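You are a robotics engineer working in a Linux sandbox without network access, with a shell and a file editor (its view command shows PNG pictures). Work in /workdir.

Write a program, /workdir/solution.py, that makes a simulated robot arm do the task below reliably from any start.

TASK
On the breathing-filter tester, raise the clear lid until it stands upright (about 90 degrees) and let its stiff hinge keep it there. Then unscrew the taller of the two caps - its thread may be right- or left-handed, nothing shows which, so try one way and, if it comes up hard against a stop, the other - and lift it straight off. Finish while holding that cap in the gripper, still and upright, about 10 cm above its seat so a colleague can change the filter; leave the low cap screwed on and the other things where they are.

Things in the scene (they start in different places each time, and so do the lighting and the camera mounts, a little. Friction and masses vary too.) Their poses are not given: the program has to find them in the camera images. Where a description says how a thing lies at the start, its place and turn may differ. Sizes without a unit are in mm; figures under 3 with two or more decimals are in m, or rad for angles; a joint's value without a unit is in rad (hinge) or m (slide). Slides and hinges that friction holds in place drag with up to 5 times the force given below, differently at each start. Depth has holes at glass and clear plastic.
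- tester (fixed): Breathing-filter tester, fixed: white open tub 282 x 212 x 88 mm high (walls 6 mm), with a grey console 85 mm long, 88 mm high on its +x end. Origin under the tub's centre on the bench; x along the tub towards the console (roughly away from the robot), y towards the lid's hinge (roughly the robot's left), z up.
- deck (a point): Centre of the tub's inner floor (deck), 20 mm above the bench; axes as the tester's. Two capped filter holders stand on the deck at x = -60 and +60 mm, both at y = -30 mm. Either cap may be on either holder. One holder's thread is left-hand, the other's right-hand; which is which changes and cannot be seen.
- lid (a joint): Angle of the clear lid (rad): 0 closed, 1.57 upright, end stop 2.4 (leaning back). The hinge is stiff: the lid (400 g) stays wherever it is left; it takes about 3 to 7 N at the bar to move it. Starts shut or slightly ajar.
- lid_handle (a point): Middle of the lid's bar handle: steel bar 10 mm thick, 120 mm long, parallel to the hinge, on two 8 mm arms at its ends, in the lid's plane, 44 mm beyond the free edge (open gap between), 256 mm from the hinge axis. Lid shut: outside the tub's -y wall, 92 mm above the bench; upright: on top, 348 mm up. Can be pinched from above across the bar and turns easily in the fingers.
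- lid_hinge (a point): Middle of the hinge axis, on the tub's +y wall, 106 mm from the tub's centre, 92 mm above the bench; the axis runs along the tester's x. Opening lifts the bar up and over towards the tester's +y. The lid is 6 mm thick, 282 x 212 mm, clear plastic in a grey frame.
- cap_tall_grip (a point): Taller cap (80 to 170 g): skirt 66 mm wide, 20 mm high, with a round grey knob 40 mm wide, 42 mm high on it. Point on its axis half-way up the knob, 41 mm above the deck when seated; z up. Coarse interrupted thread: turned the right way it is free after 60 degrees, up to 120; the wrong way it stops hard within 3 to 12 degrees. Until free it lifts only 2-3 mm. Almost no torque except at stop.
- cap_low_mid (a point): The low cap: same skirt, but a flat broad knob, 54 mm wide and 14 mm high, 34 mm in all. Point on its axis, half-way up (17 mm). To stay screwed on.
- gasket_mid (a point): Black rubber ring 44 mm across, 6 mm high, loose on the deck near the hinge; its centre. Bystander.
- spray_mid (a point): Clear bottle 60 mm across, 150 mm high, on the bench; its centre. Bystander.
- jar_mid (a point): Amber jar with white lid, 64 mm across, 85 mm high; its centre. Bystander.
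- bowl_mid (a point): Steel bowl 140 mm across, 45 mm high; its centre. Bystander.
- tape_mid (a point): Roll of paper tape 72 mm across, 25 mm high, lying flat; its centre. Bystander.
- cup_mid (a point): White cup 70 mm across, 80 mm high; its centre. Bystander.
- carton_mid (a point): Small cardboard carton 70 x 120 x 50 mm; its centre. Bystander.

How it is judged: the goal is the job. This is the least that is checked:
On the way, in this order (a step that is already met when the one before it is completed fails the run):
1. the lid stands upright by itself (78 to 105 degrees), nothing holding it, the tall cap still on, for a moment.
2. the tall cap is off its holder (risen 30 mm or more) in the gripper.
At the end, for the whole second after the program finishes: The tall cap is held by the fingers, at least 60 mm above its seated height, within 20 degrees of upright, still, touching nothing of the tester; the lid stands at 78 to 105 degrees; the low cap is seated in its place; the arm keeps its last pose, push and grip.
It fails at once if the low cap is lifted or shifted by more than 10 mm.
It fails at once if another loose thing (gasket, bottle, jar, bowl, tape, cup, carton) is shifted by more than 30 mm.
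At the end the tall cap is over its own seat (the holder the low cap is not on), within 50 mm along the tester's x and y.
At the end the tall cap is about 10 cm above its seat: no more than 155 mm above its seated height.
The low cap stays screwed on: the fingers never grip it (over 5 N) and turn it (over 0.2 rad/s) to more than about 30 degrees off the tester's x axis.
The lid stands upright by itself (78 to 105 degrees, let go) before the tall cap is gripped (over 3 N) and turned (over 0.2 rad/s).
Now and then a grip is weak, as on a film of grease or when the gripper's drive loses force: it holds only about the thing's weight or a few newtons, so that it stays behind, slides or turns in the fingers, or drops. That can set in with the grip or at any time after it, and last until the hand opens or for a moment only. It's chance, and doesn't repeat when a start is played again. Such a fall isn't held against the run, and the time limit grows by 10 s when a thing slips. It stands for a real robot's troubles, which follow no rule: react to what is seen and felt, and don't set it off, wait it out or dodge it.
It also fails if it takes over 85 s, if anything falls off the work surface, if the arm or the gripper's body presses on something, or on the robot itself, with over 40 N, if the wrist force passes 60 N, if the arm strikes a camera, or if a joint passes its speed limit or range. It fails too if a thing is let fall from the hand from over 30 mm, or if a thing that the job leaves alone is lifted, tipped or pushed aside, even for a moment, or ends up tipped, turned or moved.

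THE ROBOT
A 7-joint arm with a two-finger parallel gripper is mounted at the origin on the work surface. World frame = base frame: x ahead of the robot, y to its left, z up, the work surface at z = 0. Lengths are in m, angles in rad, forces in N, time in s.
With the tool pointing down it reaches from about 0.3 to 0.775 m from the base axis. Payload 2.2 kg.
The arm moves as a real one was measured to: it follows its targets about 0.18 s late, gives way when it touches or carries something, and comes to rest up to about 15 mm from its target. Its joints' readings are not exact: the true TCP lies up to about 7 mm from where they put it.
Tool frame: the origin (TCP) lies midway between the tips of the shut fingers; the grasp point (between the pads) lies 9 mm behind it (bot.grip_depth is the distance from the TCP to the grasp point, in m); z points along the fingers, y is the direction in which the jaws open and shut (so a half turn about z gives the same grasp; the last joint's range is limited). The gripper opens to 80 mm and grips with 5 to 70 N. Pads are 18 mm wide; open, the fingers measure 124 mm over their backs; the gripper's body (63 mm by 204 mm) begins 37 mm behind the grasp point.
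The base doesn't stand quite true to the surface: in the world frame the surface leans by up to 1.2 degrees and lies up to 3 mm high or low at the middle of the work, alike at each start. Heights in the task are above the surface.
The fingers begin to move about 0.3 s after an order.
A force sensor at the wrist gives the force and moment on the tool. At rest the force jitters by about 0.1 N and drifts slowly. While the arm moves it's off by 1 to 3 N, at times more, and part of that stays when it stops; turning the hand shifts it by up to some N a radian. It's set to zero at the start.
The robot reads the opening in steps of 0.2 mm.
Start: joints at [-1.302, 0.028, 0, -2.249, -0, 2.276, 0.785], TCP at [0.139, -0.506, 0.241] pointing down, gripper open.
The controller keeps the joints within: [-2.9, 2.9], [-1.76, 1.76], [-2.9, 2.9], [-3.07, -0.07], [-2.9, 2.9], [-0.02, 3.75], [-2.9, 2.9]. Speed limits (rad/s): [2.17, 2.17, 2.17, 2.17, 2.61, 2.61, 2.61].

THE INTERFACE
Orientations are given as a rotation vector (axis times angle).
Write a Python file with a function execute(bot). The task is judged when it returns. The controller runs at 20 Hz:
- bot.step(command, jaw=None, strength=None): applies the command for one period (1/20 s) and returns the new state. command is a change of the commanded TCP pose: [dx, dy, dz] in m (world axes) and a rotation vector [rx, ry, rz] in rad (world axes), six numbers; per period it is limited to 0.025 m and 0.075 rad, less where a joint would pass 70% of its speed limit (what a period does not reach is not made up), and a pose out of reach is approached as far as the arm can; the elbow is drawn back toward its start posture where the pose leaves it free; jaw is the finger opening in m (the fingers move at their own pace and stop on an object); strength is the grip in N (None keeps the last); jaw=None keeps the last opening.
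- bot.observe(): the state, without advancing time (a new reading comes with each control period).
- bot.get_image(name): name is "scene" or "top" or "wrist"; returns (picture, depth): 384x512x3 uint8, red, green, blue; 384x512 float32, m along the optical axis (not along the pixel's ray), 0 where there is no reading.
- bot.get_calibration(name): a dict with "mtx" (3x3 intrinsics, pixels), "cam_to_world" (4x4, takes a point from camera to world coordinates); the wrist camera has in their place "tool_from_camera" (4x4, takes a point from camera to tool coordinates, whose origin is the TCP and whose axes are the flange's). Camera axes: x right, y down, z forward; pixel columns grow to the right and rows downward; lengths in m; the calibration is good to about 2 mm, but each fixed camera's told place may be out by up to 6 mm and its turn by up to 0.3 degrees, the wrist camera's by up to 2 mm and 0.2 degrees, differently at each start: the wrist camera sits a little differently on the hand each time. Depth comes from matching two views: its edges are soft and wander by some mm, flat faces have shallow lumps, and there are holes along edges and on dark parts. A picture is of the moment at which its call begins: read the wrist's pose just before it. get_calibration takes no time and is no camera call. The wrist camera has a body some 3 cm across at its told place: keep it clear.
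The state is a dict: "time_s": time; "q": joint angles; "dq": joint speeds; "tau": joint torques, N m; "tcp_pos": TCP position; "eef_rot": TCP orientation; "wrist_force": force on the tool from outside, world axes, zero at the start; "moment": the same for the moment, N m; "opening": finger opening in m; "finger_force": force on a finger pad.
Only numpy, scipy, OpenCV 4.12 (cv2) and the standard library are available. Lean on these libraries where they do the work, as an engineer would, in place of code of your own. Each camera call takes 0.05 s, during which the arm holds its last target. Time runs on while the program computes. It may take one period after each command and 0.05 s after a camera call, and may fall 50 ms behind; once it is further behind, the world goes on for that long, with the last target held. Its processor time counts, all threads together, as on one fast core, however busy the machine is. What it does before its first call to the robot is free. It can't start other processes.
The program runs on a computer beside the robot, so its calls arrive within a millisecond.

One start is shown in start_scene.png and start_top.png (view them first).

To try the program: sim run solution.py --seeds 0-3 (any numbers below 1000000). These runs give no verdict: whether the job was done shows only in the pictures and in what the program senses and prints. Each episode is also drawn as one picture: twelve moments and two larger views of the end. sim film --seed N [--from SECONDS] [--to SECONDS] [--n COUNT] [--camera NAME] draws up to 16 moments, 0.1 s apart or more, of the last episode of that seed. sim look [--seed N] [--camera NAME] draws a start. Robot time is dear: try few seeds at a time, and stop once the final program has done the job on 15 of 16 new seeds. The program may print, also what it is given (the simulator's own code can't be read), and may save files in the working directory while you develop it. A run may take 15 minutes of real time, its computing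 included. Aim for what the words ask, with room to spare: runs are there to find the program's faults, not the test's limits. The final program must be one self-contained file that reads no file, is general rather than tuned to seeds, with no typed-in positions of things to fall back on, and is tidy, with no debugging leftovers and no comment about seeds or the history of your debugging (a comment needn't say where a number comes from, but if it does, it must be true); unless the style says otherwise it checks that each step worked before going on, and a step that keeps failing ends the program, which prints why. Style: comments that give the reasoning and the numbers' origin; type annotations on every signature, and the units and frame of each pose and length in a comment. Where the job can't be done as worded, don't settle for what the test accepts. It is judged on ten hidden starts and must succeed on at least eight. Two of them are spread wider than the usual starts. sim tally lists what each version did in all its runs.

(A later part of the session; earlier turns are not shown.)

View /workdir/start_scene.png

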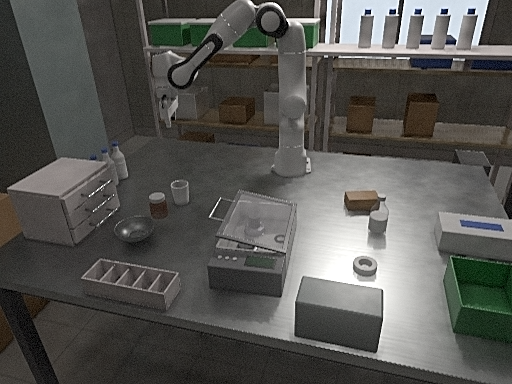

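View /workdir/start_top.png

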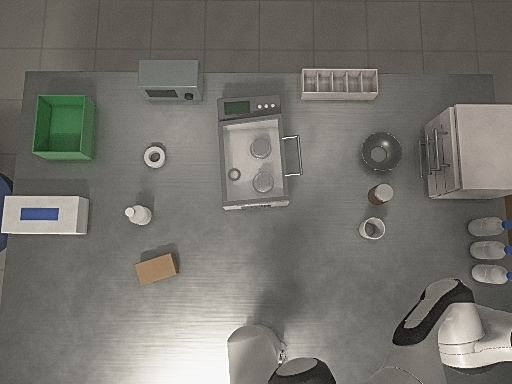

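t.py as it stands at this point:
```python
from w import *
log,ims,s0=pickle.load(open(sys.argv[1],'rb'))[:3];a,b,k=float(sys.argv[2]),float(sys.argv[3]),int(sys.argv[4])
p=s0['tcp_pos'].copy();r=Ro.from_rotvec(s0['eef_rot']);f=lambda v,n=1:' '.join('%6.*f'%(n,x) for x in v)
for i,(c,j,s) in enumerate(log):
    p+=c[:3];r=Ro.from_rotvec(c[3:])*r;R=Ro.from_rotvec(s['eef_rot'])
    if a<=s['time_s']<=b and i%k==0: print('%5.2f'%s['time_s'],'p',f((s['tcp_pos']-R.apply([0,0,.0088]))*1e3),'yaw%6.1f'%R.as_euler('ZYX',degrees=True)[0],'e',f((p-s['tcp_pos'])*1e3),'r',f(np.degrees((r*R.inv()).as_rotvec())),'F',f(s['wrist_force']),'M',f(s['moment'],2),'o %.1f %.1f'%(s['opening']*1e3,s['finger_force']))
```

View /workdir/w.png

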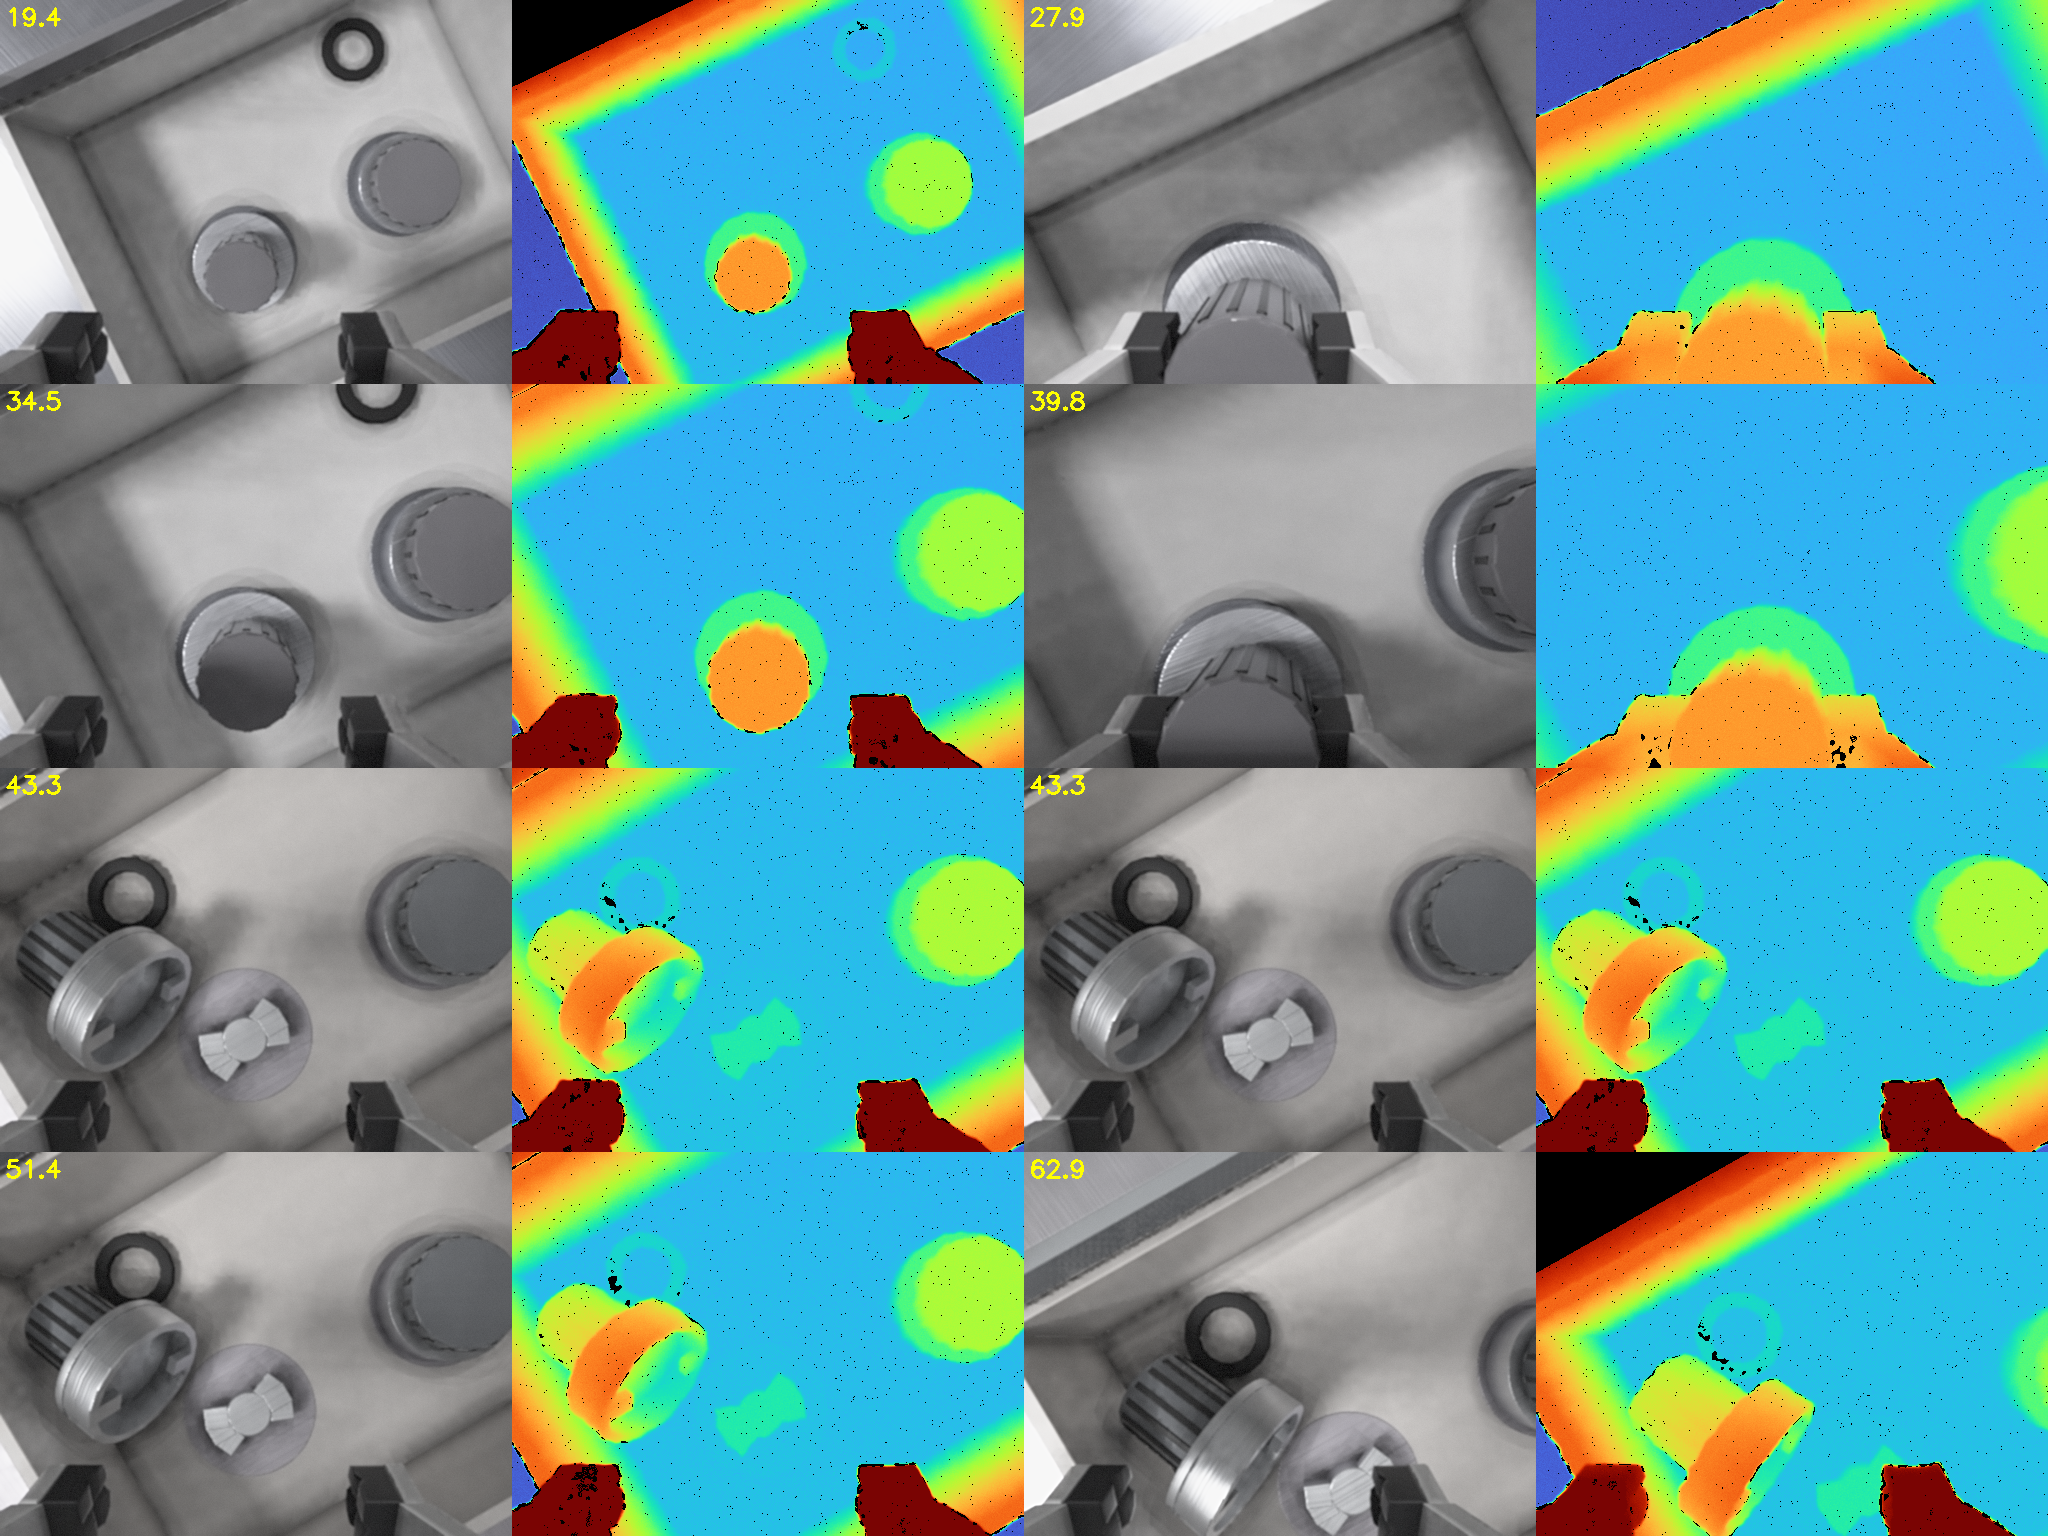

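```bash
cd /workdir; python3 t.py data/r15932324.pk 37.8 41 3;echo; python3 t.py data/r15932324.pk 46.5 54 3; echo; python3 t.py data/r15932324.pk 60.5 63.5 3; echo;  python3 t.py data/r15785907.pk 27.8 32.5 3
```

```text
37.95 p  498.4   12.4   73.0 yaw  26.4 e    0.8   -0.8   -0.3 r   -0.1   -0.4   -0.1 F   -0.3    0.4   -1.2 M   0.02  -0.02  -0.00 o 39.0 60.0
38.10 p  498.4   12.4   73.0 yaw  26.4 e    0.3   -1.5   -0.7 r   -0.2   -0.7   -0.1 F   -0.3    0.3   -1.5 M   0.02  -0.00  -0.00 o 39.0 60.0
38.25 p  499.1   12.4   73.0 yaw  26.4 e   -0.7   -2.1   -1.1 r   -0.3   -0.7   -0.2 F   -0.8    0.3   -0.9 M   0.02  -0.02  -0.00 o 39.0 60.0
38.40 p  499.7   12.4   72.7 yaw  26.4 e   -1.4   -2.1   -0.8 r   -0.3   -0.6    0.5 F   -0.0    0.2   -1.2 M   0.02  -0.02  -0.00 o 39.0 60.0
38.55 p  500.0   12.3   72.4 yaw  26.6 e   -1.7   -2.0   -0.4 r   -0.3   -0.5    2.3 F   -0.4    0.7   -1.4 M   0.09   0.02  -0.01 o 39.0 60.0
38.70 p  500.1   13.0   72.3 yaw  27.6 e   -1.8   -2.7   -0.4 r   -0.0   -0.5    4.8 F   -0.8    0.6   -1.4 M   0.03  -0.00  -0.02 o 39.0 60.0
38.85 p  500.2   13.8   72.3 yaw  30.4 e   -1.9   -3.4   -0.4 r    0.2   -0.4    6.7 F   -0.3    0.7   -1.9 M   0.19   0.02  -0.02 o 39.0 60.0
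39.00 p  500.2   14.6   72.2 yaw  34.4 e   -1.9   -4.2   -0.4 r    0.2   -0.3    8.0 F   -0.7    1.3   -0.7 M   0.21   0.08  -0.37 o 39.0 60.0
39.15 p  500.2   14.3   72.2 yaw  36.0 e   -1.9   -3.9   -0.3 r   -0.1   -0.6   -5.6 F   -1.0    3.4    0.0 M   0.73   0.25  -0.66 o 39.0 60.0
39.30 p  500.1   14.0   72.2 yaw  32.5 e   -2.0   -3.5   -0.3 r   -0.1   -0.6   -4.3 F   -0.6    1.9   -1.3 M   0.48   0.06  -0.06 o 39.0 60.0
39.45 p  500.1   13.4   72.2 yaw  30.2 e   -2.0   -2.8   -0.3 r   -0.1   -0.5   -2.6 F    0.1    2.1   -0.8 M   0.46   0.07  -0.05 o 39.0 60.0
39.60 p  500.1   13.1   72.2 yaw  29.1 e    0.0    0.1   -0.0 r    0.0    0.0    0.3 F   -1.0    1.8   -1.1 M   0.43   0.07  -0.05 o 39.0 60.0
39.75 p  500.1   13.5   72.2 yaw  29.0 e    0.0   -0.3   -0.0 r    0.0    0.0    0.5 F    0.0    0.4   -1.4 M   0.05  -0.01   0.00 o 39.0 60.0
39.90 p  500.1   13.5   72.2 yaw  29.0 e    0.0   -0.3   -0.0 r    0.0    0.0    0.7 F   -0.4    0.4   -1.4 M   0.03  -0.01  -0.01 o 39.0 60.0
40.05 p  500.1   13.5   72.2 yaw  29.0 e    0.0   -0.3   -0.0 r    0.0    0.0    0.8 F   -0.5    0.2   -1.4 M   0.03  -0.00  -0.00 o 39.0 60.0
40.20 p  500.1   13.5   72.2 yaw  29.0 e    0.0   -0.3   -0.0 r    0.1    0.0    0.9 F   -0.3    0.0    0.2 M   0.03  -0.01  -0.00 o 41.3 0.0
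40.35 p  500.1   13.5   72.2 yaw  29.0 e    0.0   -0.3   -0.0 r    0.1    0.0    1.1 F   -0.1    0.1    0.2 M   0.02  -0.03  -0.01 o 54.7 0.0
40.50 p  500.1   13.5   72.2 yaw  29.0 e    0.0   -0.3   -0.0 r    0.1    0.0    1.2 F   -0.2    0.3    0.0 M   0.03  -0.01   0.00 o 68.2 0.0
40.65 p  500.1   13.5   72.2 yaw  29.0 e    0.0   -0.3   -0.0 r    0.1    0.0    1.4 F   -0.2    0.3   -0.0 M   0.02   0.00  -0.02 o 70.0 0.0
40.80 p  500.1   13.5   72.2 yaw  29.0 e    0.0   -0.3    0.9 r    0.1    0.0    1.5 F   -0.2    0.5   -0.1 M   0.03  -0.01   0.01 o 70.0 0.0
40.95 p  500.1   13.5   72.2 yaw  29.0 e    0.1   -0.2   12.4 r    0.1    0.0    1.5 F   -0.3    0.4   -0.2 M   0.04   0.01   0.00 o 70.0 0.0

46.55 p  499.4   11.5   72.2 yaw 116.2 e    5.8   -1.1   -2.8 r   -0.7    0.5   -0.4 F   -0.6    0.2   -0.1 M  -0.03   0.01   0.00 o 70.0 0.0
46.70 p  499.6   11.4   72.0 yaw 116.2 e    5.6   -1.0   -2.6 r   -0.6    0.6   -0.4 F   -0.5    0.3   -0.2 M  -0.02   0.00   0.02 o 59.1 0.0
46.85 p  499.9   11.4   71.8 yaw 116.3 e    5.3   -1.0   -2.4 r   -0.6    0.8   -0.4 F   -0.8    0.3   -0.0 M  -0.02  -0.01   0.00 o 44.2 0.0
47.00 p  500.1   11.3   71.8 yaw 116.3 e    5.1   -0.9   -2.4 r   -0.5    0.9   -0.4 F   -0.8    0.0    0.3 M  -0.01   0.05  -0.01 o 39.0 60.0
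47.15 p  500.1   11.3   71.8 yaw 116.3 e    5.1   -0.9   -2.4 r   -0.4    1.0   -0.6 F   -0.9    0.4    0.1 M   0.04   0.02   0.01 o 39.0 60.0
47.30 p  500.2   11.2   71.8 yaw 116.3 e    5.0   -0.8   -2.4 r   -0.3    1.0   -1.5 F   -0.8    0.7    0.0 M   0.06  -0.01   0.01 o 39.0 60.0
47.45 p  500.4   11.0   71.9 yaw 115.8 e    4.8   -0.6   -2.5 r   -0.2    1.0   -2.7 F   -0.7    0.7    0.5 M   0.11  -0.02   0.01 o 39.0 60.0
47.60 p  500.5   10.7   71.9 yaw 114.5 e    4.7   -0.2   -2.5 r   -0.0    1.0   -3.8 F   -1.3    0.5    0.7 M   0.13  -0.01   0.02 o 39.0 60.0
47.75 p  500.6   10.2   71.9 yaw 112.3 e    4.6    0.3   -2.5 r    0.2    0.9   -4.8 F   -1.6   -0.2    0.2 M   0.10  -0.01   0.01 o 39.0 60.0
47.90 p  500.7    9.7   71.9 yaw 109.4 e    4.6    0.7   -2.5 r    0.2    0.9   -5.6 F   -1.3    0.9    0.8 M   0.10   0.01   0.02 o 39.0 60.0
48.05 p  500.6    9.7   71.9 yaw 106.0 e    4.7    0.7   -2.5 r    0.2    0.9   -6.2 F   -0.4    0.6    0.6 M   0.09   0.02   0.02 o 39.0 60.0
48.20 p  500.5    9.8   71.9 yaw 102.1 e    4.7    0.7   -2.5 r    0.1    0.8   -6.7 F   -1.5    0.7   -0.7 M   0.09  -0.00   0.00 o 39.0 60.0
48.35 p  500.6    9.7   71.9 yaw  97.8 e    4.7    0.7   -2.5 r    0.1    0.8   -7.1 F   -0.3    0.7    0.8 M   0.07  -0.02   0.01 o 39.0 60.0
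48.50 p  500.4    9.5   71.8 yaw  93.3 e    4.8    0.9   -2.4 r    0.0    0.7   -7.4 F   -1.7    1.2    2.4 M   0.05   0.30   0.04 o 39.0 60.0
48.65 p  500.2    9.7   71.8 yaw  88.5 e    5.0    0.7   -2.3 r    0.0    0.6   -7.7 F   -2.4    2.2    0.8 M   0.09   0.28   0.03 o 39.0 60.0
48.80 p  500.2    9.7   71.8 yaw  83.5 e    5.0    0.7   -2.3 r    0.0    0.5   -7.9 F   -0.8    0.7   -0.4 M   0.06   0.17   0.03 o 39.0 60.0
48.95 p  500.1    9.7   71.8 yaw  78.3 e    5.1    0.7   -2.3 r    0.0    0.5   -8.0 F   -2.7    1.8    0.8 M   0.13   0.40   0.04 o 39.0 60.0
49.10 p  499.9   10.2   71.8 yaw  73.1 e    5.2    0.3   -2.3 r   -0.0    0.4   -8.0 F   -2.6    1.5    1.5 M   0.17   0.38   0.03 o 39.0 60.0
49.25 p  499.9   10.5   71.8 yaw  67.9 e    5.2    0.1   -2.2 r   -0.0    0.3   -8.0 F   -2.6    0.8    1.2 M   0.17   0.46   0.02 o 39.0 60.0
49.40 p  499.8   10.2   71.9 yaw  62.7 e    5.3    0.4   -2.2 r   -0.0    0.2   -7.9 F   -2.3    0.9    1.3 M   0.14   0.61   0.02 o 39.0 60.0
49.55 p  499.4    9.6   71.9 yaw  57.6 e    5.7    1.0   -2.3 r   -0.0   -0.0   -7.7 F   -2.2    0.5    2.1 M   0.11   0.79   0.04 o 39.0 60.0
49.70 p  499.2    9.5   71.9 yaw  52.7 e    5.8    1.2   -2.2 r   -0.0   -0.2   -7.4 F   -3.3    2.1    1.9 M   0.19   0.89   0.04 o 39.0 60.0
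49.85 p  499.2    9.9   72.0 yaw  48.0 e    5.5    0.9   -2.0 r   -0.0   -0.4   -7.1 F   -3.7    0.7    1.0 M   0.15   0.75   0.02 o 39.0 60.0
50.00 p  499.2   10.1   72.0 yaw  43.5 e    5.4    0.7   -2.0 r   -0.0   -0.5   -6.6 F   -2.6    0.5    1.1 M   0.21   0.74   0.02 o 39.0 60.0
50.15 p  499.3   10.8   72.1 yaw  39.5 e    5.1    0.0   -2.0 r   -0.0   -0.6   -6.2 F   -3.9    1.2    1.7 M   0.28   1.04   0.04 o 39.0 60.0
50.30 p  499.2   11.4   72.1 yaw  35.9 e    4.9   -0.5   -1.9 r   -0.0   -0.7   -5.6 F   -3.4    1.0    1.8 M   0.29   0.79   0.02 o 39.0 60.0
50.45 p  499.3   11.7   72.2 yaw  32.7 e    4.7   -0.7   -1.8 r   -0.0   -0.8   -4.9 F   -2.3    1.5    0.7 M   0.30   0.66   0.02 o 39.0 60.0
50.60 p  499.3   11.7   72.2 yaw  29.9 e    4.7   -0.7   -1.8 r   -0.0   -0.9   -4.1 F   -2.1    1.4    0.9 M   0.29   0.59   0.02 o 39.0 60.0
50.75 p  499.3   11.7   72.2 yaw  27.8 e    4.6   -0.7   -1.8 r   -0.0   -1.0   -3.2 F   -3.2    1.0    1.6 M   0.23   0.78   0.03 o 39.0 60.0
50.90 p  499.3   11.6   72.2 yaw  26.4 e    4.3   -0.6   -1.5 r   -0.0   -1.2   -2.3 F   -4.2    0.8    4.2 M   0.17   1.07   0.06 o 39.0 60.0
51.05 p  499.3   11.6   72.2 yaw  25.7 e    3.8   -0.5   -0.8 r   -0.0   -1.3   -1.4 F   -5.1    0.3    5.1 M   0.17   1.25   0.06 o 39.0 60.0
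51.20 p  499.3   11.6   72.2 yaw  25.5 e    3.0   -0.4    0.2 r   -0.0   -1.4   -1.0 F   -5.7    0.3    5.2 M   0.19   1.30   0.07 o 39.0 60.0
51.40 p  499.3   11.6   72.2 yaw  25.5 e    2.6   -0.4    1.1 r   -0.0   -1.5   -0.7 F   -5.8    0.6    5.4 M   0.25   1.37   0.07 o 39.0 60.0
51.55 p  499.3   11.7   72.2 yaw  25.5 e    2.4   -0.5    3.9 r   -0.0   -1.5   -0.4 F   -5.4    0.2    4.2 M   0.13   1.25   0.07 o 39.0 60.0
51.75 p  499.3   11.6   72.2 yaw  25.4 e    2.2   -0.5    8.8 r   -0.1   -1.6   -0.1 F   -4.3    0.5    1.4 M   0.08   1.00   0.04 o 39.0 60.0
51.95 p  499.4   11.8   72.6 yaw  25.8 e    1.9   -0.6   15.3 r   -0.1   -1.6   -0.2 F   -3.6    0.7   -1.6 M   0.05   0.85   0.01 o 39.0 60.0
52.10 p  499.4   12.0   74.6 yaw  26.0 e    1.7   -0.7   20.7 r   -0.0   -1.5   -0.3 F   -3.5    0.4   -1.9 M   0.05   1.04   0.01 o 39.0 60.0
52.25 p  499.1   12.2   78.9 yaw  26.2 e    0.1   -0.1   -3.1 r   -0.0    0.1   -0.1 F   -3.1    0.4   -0.2 M  -0.04   0.82   0.02 o 39.0 60.0
52.40 p  498.0   12.9   77.1 yaw  26.2 e    1.3   -0.8   -1.3 r   -0.2   -0.1   -0.2 F   -0.7    0.6   -1.7 M   0.03  -0.01  -0.01 o 39.0 60.0
52.60 p  497.3   13.1   75.6 yaw  26.3 e    2.4   -1.4   -0.4 r   -0.3   -0.4   -0.3 F   -0.5    0.4   -1.3 M   0.02   0.00   0.01 o 39.0 60.0
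52.75 p  497.2   12.7   75.5 yaw  26.4 e    2.8   -1.7   -2.1 r   -0.4   -0.4   -0.4 F   -0.5    0.5   -1.4 M   0.03   0.00   0.01 o 39.0 60.0
52.90 p  497.2   12.0   74.6 yaw  26.4 e    3.3   -1.4   -2.5 r   -0.4   -0.5   -0.5 F   -0.2    0.2   -1.3 M   0.04  -0.00  -0.01 o 39.0 60.0
53.05 p  496.9   12.0   73.3 yaw  26.4 e    0.2    0.1    1.2 r   -0.0   -0.0   -0.0 F   -0.2   -0.2   -2.0 M   0.02   0.03  -0.00 o 39.0 60.0
53.20 p  496.8   13.0   73.2 yaw  26.5 e    0.4   -1.0    1.4 r   -0.2   -0.1   -0.1 F   -0.5    0.3   -1.4 M   0.03   0.00  -0.01 o 39.0 60.0
53.35 p  496.8   13.2   73.1 yaw  26.6 e    0.4   -1.2    1.5 r   -0.3   -0.1   -0.2 F   -0.4    0.4   -1.5 M   0.02   0.01   0.00 o 39.0 60.0
53.50 p  496.8   13.0   73.1 yaw  26.7 e    0.4   -0.9    1.5 r   -0.3   -0.1   -0.4 F   -0.2    0.5   -1.8 M   0.02   0.01  -0.01 o 39.0 60.0
53.65 p  496.7   12.8   73.0 yaw  26.7 e    0.5   -0.8    1.6 r   -0.3   -0.2   -0.5 F   -0.2    0.8   -0.4 M   0.02  -0.02   0.01 o 49.9 0.0
53.80 p  496.7   12.8   73.0 yaw  26.7 e    0.5   -0.8    1.6 r   -0.3   -0.2   -0.6 F    0.0    0.9   -0.3 M   0.03   0.00   0.01 o 64.8 0.0
53.95 p  496.7   12.9   73.0 yaw  26.6 e    0.5   -0.8    1.6 r   -0.3   -0.2   -0.5 F   -0.3    0.5   -0.2 M   0.02   0.01   0.00 o 69.8 0.0

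60.60 p  500.4   11.8   71.2 yaw 116.2 e    2.7   -0.8    0.2 r   -0.4    0.6   -0.3 F   -0.4    0.2    0.1 M  -0.01  -0.00   0.01 o 70.0 0.0
60.75 p  500.4   11.7   71.2 yaw 116.2 e    2.7   -0.8    0.2 r   -0.4    0.7   -0.3 F   -0.6    0.1    0.1 M  -0.02  -0.00   0.02 o 70.0 0.0
60.90 p  500.4   11.7   71.2 yaw 116.2 e    2.7   -0.7    0.2 r   -0.3    0.8   -0.3 F   -0.7    0.4    0.2 M  -0.02   0.00   0.01 o 59.1 0.0
61.05 p  500.4   11.6   71.2 yaw 116.2 e    2.7   -0.6    0.2 r   -0.2    0.9   -0.3 F   -0.8    0.3   -0.0 M  -0.02   0.01   0.00 o 44.2 0.0
61.20 p  500.3   11.5   71.2 yaw 116.2 e    2.8   -0.5    0.3 r   -0.2    1.0   -0.3 F   -0.6    0.2    0.2 M   0.01  -0.05   0.01 o 39.0 60.0
61.40 p  500.3   11.5   71.2 yaw 116.2 e    2.4   -0.4    1.1 r   -0.1    1.0   -0.3 F   -0.6    0.2   -0.0 M   0.02  -0.11   0.01 o 39.0 60.0
61.55 p  500.3   11.5   71.2 yaw 116.2 e    1.9   -0.2    4.3 r   -0.0    1.0   -0.3 F   -0.4    0.3    0.2 M   0.02  -0.09  -0.00 o 39.0 60.0
61.75 p  500.1   11.4   71.3 yaw 116.2 e    1.5    0.2    9.5 r    0.1    0.8   -0.3 F   -0.6    0.2   -0.9 M  -0.00  -0.06   0.01 o 39.0 60.0
61.95 p  499.8   11.3   73.0 yaw 116.2 e    1.5    0.6   14.8 r    0.2    0.5   -0.3 F   -0.9    0.0   -1.3 M  -0.02  -0.02   0.02 o 39.0 60.0
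62.10 p  500.3   11.3   77.5 yaw 116.2 e    0.8    1.0   17.7 r    0.3    0.4   -0.2 F   -1.0    0.5   -1.7 M  -0.01  -0.03   0.01 o 39.0 60.0
62.30 p  501.8   11.1   86.6 yaw 116.2 e   -1.2    1.5   15.4 r    0.5    0.4   -0.2 F   -0.8   -0.1   -2.2 M  -0.00  -0.01   0.00 o 39.0 60.0
62.45 p  502.6   11.1   92.6 yaw 116.2 e   -3.1    2.0   14.7 r    0.7    0.5   -0.2 F   -0.4    0.4   -1.3 M  -0.01  -0.01  -0.01 o 39.0 60.0
62.65 p  503.2   11.4   99.1 yaw 116.0 e   -5.1    2.1   11.0 r    0.8    0.5    0.1 F   -1.2    0.6   -1.7 M  -0.01  -0.02   0.00 o 39.0 60.0
62.80 p  503.3   11.7  101.8 yaw 115.9 e   -6.9    2.1    8.8 r    0.8    0.5    0.3 F   -0.3    0.4   -1.3 M  -0.02  -0.01   0.00 o 39.0 60.0
63.00 p  503.3   12.2  102.8 yaw 115.8 e   -8.5    1.9    8.1 r    0.9    0.5    0.5 F   -0.4    0.5   -1.6 M  -0.03   0.00   0.01 o 39.0 60.0
63.15 p  502.9   12.4  102.8 yaw 115.7 e   -9.8    1.9   11.8 r    0.9    0.4    0.8 F   -0.2    0.1   -1.1 M  -0.02  -0.02   0.01 o 39.0 60.0
63.35 p  501.6   12.5  105.9 yaw 115.7 e  -10.1    2.0   16.2 r    1.0    0.4    1.0 F   -0.9   -0.0   -1.6 M  -0.02  -0.02   0.00 o 39.0 60.0
63.50 p  500.8   12.6  111.6 yaw 115.8 e  -10.6    2.3   21.0 r    1.0    0.3    1.1 F   -0.7   -0.8   -1.2 M  -0.02  -0.00  -0.00 o 39.0 60.0

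27.85 p  474.7  -18.7  123.3 yaw 151.6 e  -10.4    2.2   19.1 r    1.1    0.1    0.3 F   -1.4    0.3   -1.5 M  -0.30  -0.53  -0.01 o 39.2 59.9
28.05 p  473.6  -18.4  136.5 yaw 151.6 e  -10.0    2.3   17.3 r    1.2    0.1    0.2 F   -1.3    0.0   -1.5 M  -0.31  -0.52  -0.03 o 39.2 59.9
28.20 p  473.0  -18.2  145.7 yaw 151.7 e   -9.8    2.2    3.9 r    1.2    0.2    0.2 F   -1.5   -0.2   -1.0 M  -0.29  -0.50  -0.01 o 39.9 5.0
28.35 p  471.2  -17.9  147.2 yaw 151.6 e   -8.2    1.5  -21.9 r    1.2    0.2    0.2 F   -0.6   -0.1   -0.5 M  -0.30  -0.51  -0.02 o 39.9 5.0
28.50 p  466.7  -17.7  134.5 yaw 151.4 e   -3.3    1.0  -25.5 r    1.3   -0.0    0.4 F   -1.4   -0.8   -0.2 M  -0.31  -0.51  -0.01 o 39.9 5.0
28.65 p  464.2  -17.6  115.5 yaw 151.3 e   -0.1    0.8   -8.2 r    1.3   -0.4    0.5 F   -1.5   -0.1   -2.5 M  -0.33  -0.53  -0.02 o 39.9 5.0
28.80 p  463.6  -17.8  105.8 yaw 151.4 e    1.9    0.8    0.3 r    1.3   -0.8    0.6 F   -1.2   -0.4   -1.3 M  -0.33  -0.56  -0.02 o 39.9 5.0
28.95 p  464.4  -18.1  104.6 yaw 151.4 e    2.8    0.9    1.0 r    1.2   -0.7    0.6 F   -1.5   -0.5   -1.4 M  -0.33  -0.56  -0.02 o 39.9 5.0
29.10 p  465.4  -18.1  104.7 yaw 151.5 e    3.5    0.8    0.6 r    1.3   -0.6    0.6 F   -1.0   -0.3   -0.9 M  -0.32  -0.53  -0.03 o 39.9 5.0
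29.25 p  466.0  -18.1  104.7 yaw 151.6 e    4.6    0.6    0.2 r    1.3   -0.5    0.6 F   -1.0   -0.4   -1.1 M  -0.32  -0.53  -0.01 o 39.9 5.0
29.40 p  466.3  -18.2  104.7 yaw 151.7 e    6.0    0.6   -0.3 r    1.3   -0.4    0.5 F   -0.8   -0.2   -1.1 M  -0.32  -0.54  -0.02 o 39.9 5.0
29.55 p  466.5  -18.3  104.7 yaw 151.7 e    7.5    0.5   -0.8 r    1.4   -0.3    0.5 F   -1.3   -0.4   -1.1 M  -0.31  -0.51  -0.03 o 39.9 5.0
29.70 p  467.0  -18.4  104.9 yaw 151.7 e    8.7    0.6   -1.5 r    1.4   -0.2    0.5 F   -1.4   -0.6   -1.1 M  -0.31  -0.53  -0.01 o 39.9 5.0
29.85 p  468.5  -18.5  104.8 yaw 151.7 e    8.9    0.6   -4.0 r    1.4   -0.0    0.5 F   -1.3   -0.5   -0.8 M  -0.30  -0.53  -0.01 o 39.9 5.0
30.00 p  469.9  -18.6  103.2 yaw 151.7 e    8.7    0.5   -8.1 r    1.4    0.0    0.5 F   -1.1   -0.1   -0.6 M  -0.31  -0.51  -0.03 o 39.9 5.0
30.15 p  470.9  -18.6   98.6 yaw 151.7 e    8.4    0.3  -11.1 r    1.4   -0.0    0.5 F   -0.9   -0.3   -0.2 M  -0.30  -0.53  -0.03 o 39.9 5.0
30.30 p  471.5  -18.8   91.3 yaw 151.7 e    8.2    0.2  -11.8 r    1.3   -0.1    0.5 F    0.8   -0.5   -0.8 M  -0.33  -0.54  -0.02 o 39.9 5.0
30.45 p  471.9  -18.9   83.0 yaw 151.7 e    8.0    0.2   -9.8 r    1.3   -0.2    0.5 F   -0.6   -1.2   -0.6 M  -0.32  -0.54  -0.02 o 39.9 5.0
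30.60 p  472.2  -19.0   75.7 yaw 151.7 e    7.8    0.2   -5.8 r    1.2   -0.3    0.5 F   -0.3   -0.9   -1.1 M  -0.33  -0.54  -0.02 o 39.9 5.0
30.75 p  472.6  -19.1   71.6 yaw 151.7 e    7.4    0.3   -1.9 r    1.2   -0.3    0.5 F   -1.5   -0.6    2.5 M  -0.16  -0.22   0.02 o 39.9 5.0
30.90 p  473.3  -19.3   71.9 yaw 151.7 e    6.6    0.4   -2.1 r    1.1   -0.3    0.5 F   -1.0   -0.4   -0.8 M  -0.32  -0.53  -0.02 o 39.9 5.0
31.05 p  473.4  -19.2   71.7 yaw 151.7 e   -0.0   -0.0    0.1 r    0.0    0.0   -0.0 F   -1.0    0.1   -1.2 M  -0.30  -0.51  -0.01 o 39.9 5.0
31.20 p  473.4  -19.3   71.6 yaw 151.7 e    0.0    0.1    0.3 r    0.2   -0.0   -0.1 F   -1.4   -0.5    2.8 M  -0.15  -0.28  -0.01 o 39.9 5.0
31.35 p  473.4  -19.2   71.7 yaw 151.7 e   -0.0   -0.1    0.4 r    0.3   -0.0   -0.1 F   -1.3   -0.2    2.9 M  -0.10  -0.35  -0.03 o 39.2 60.0
31.50 p  473.4  -19.2   71.7 yaw 151.7 e   -0.1   -0.1    0.6 r    0.3   -0.0   -0.2 F   -1.0   -0.0    2.7 M  -0.10  -0.38  -0.02 o 39.2 60.0
31.65 p  473.4  -19.4   71.7 yaw 151.7 e   -0.1    0.0    0.7 r    0.4   -0.0   -0.2 F   -0.7   -0.0    0.5 M  -0.28  -0.50  -0.01 o 45.4 0.0
31.80 p  473.4  -19.6   71.6 yaw 151.7 e   -0.0    0.3    0.7 r    0.5   -0.0   -0.2 F   -0.8   -0.3    0.3 M  -0.28  -0.48  -0.03 o 59.7 0.0
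31.95 p  473.4  -19.7   71.6 yaw 151.7 e   -0.0    0.3    0.7 r    0.5   -0.0   -0.2 F   -0.7   -0.2    0.2 M  -0.26  -0.48  -0.02 o 69.3 0.0
32.10 p  473.4  -19.7   71.6 yaw 151.7 e   -0.0    0.3    0.7 r    0.6   -0.0   -0.2 F   -0.8   -0.0   -0.2 M  -0.28  -0.46  -0.02 o 70.0 0.0
32.25 p  473.4  -19.7   71.6 yaw 151.7 e   -0.0    0.4    3.8 r    0.7   -0.0   -0.2 F   -1.0   -0.1   -0.1 M  -0.29  -0.46  -0.04 o 70.0 0.0
32.40 p  473.5  -19.7   71.9 yaw 151.7 e   -0.1    0.8   17.0 r    0.7    0.0   -0.2 F   -1.5   -0.4   -0.4 M  -0.29  -0.46  -0.02 o 70.0 0.0
```

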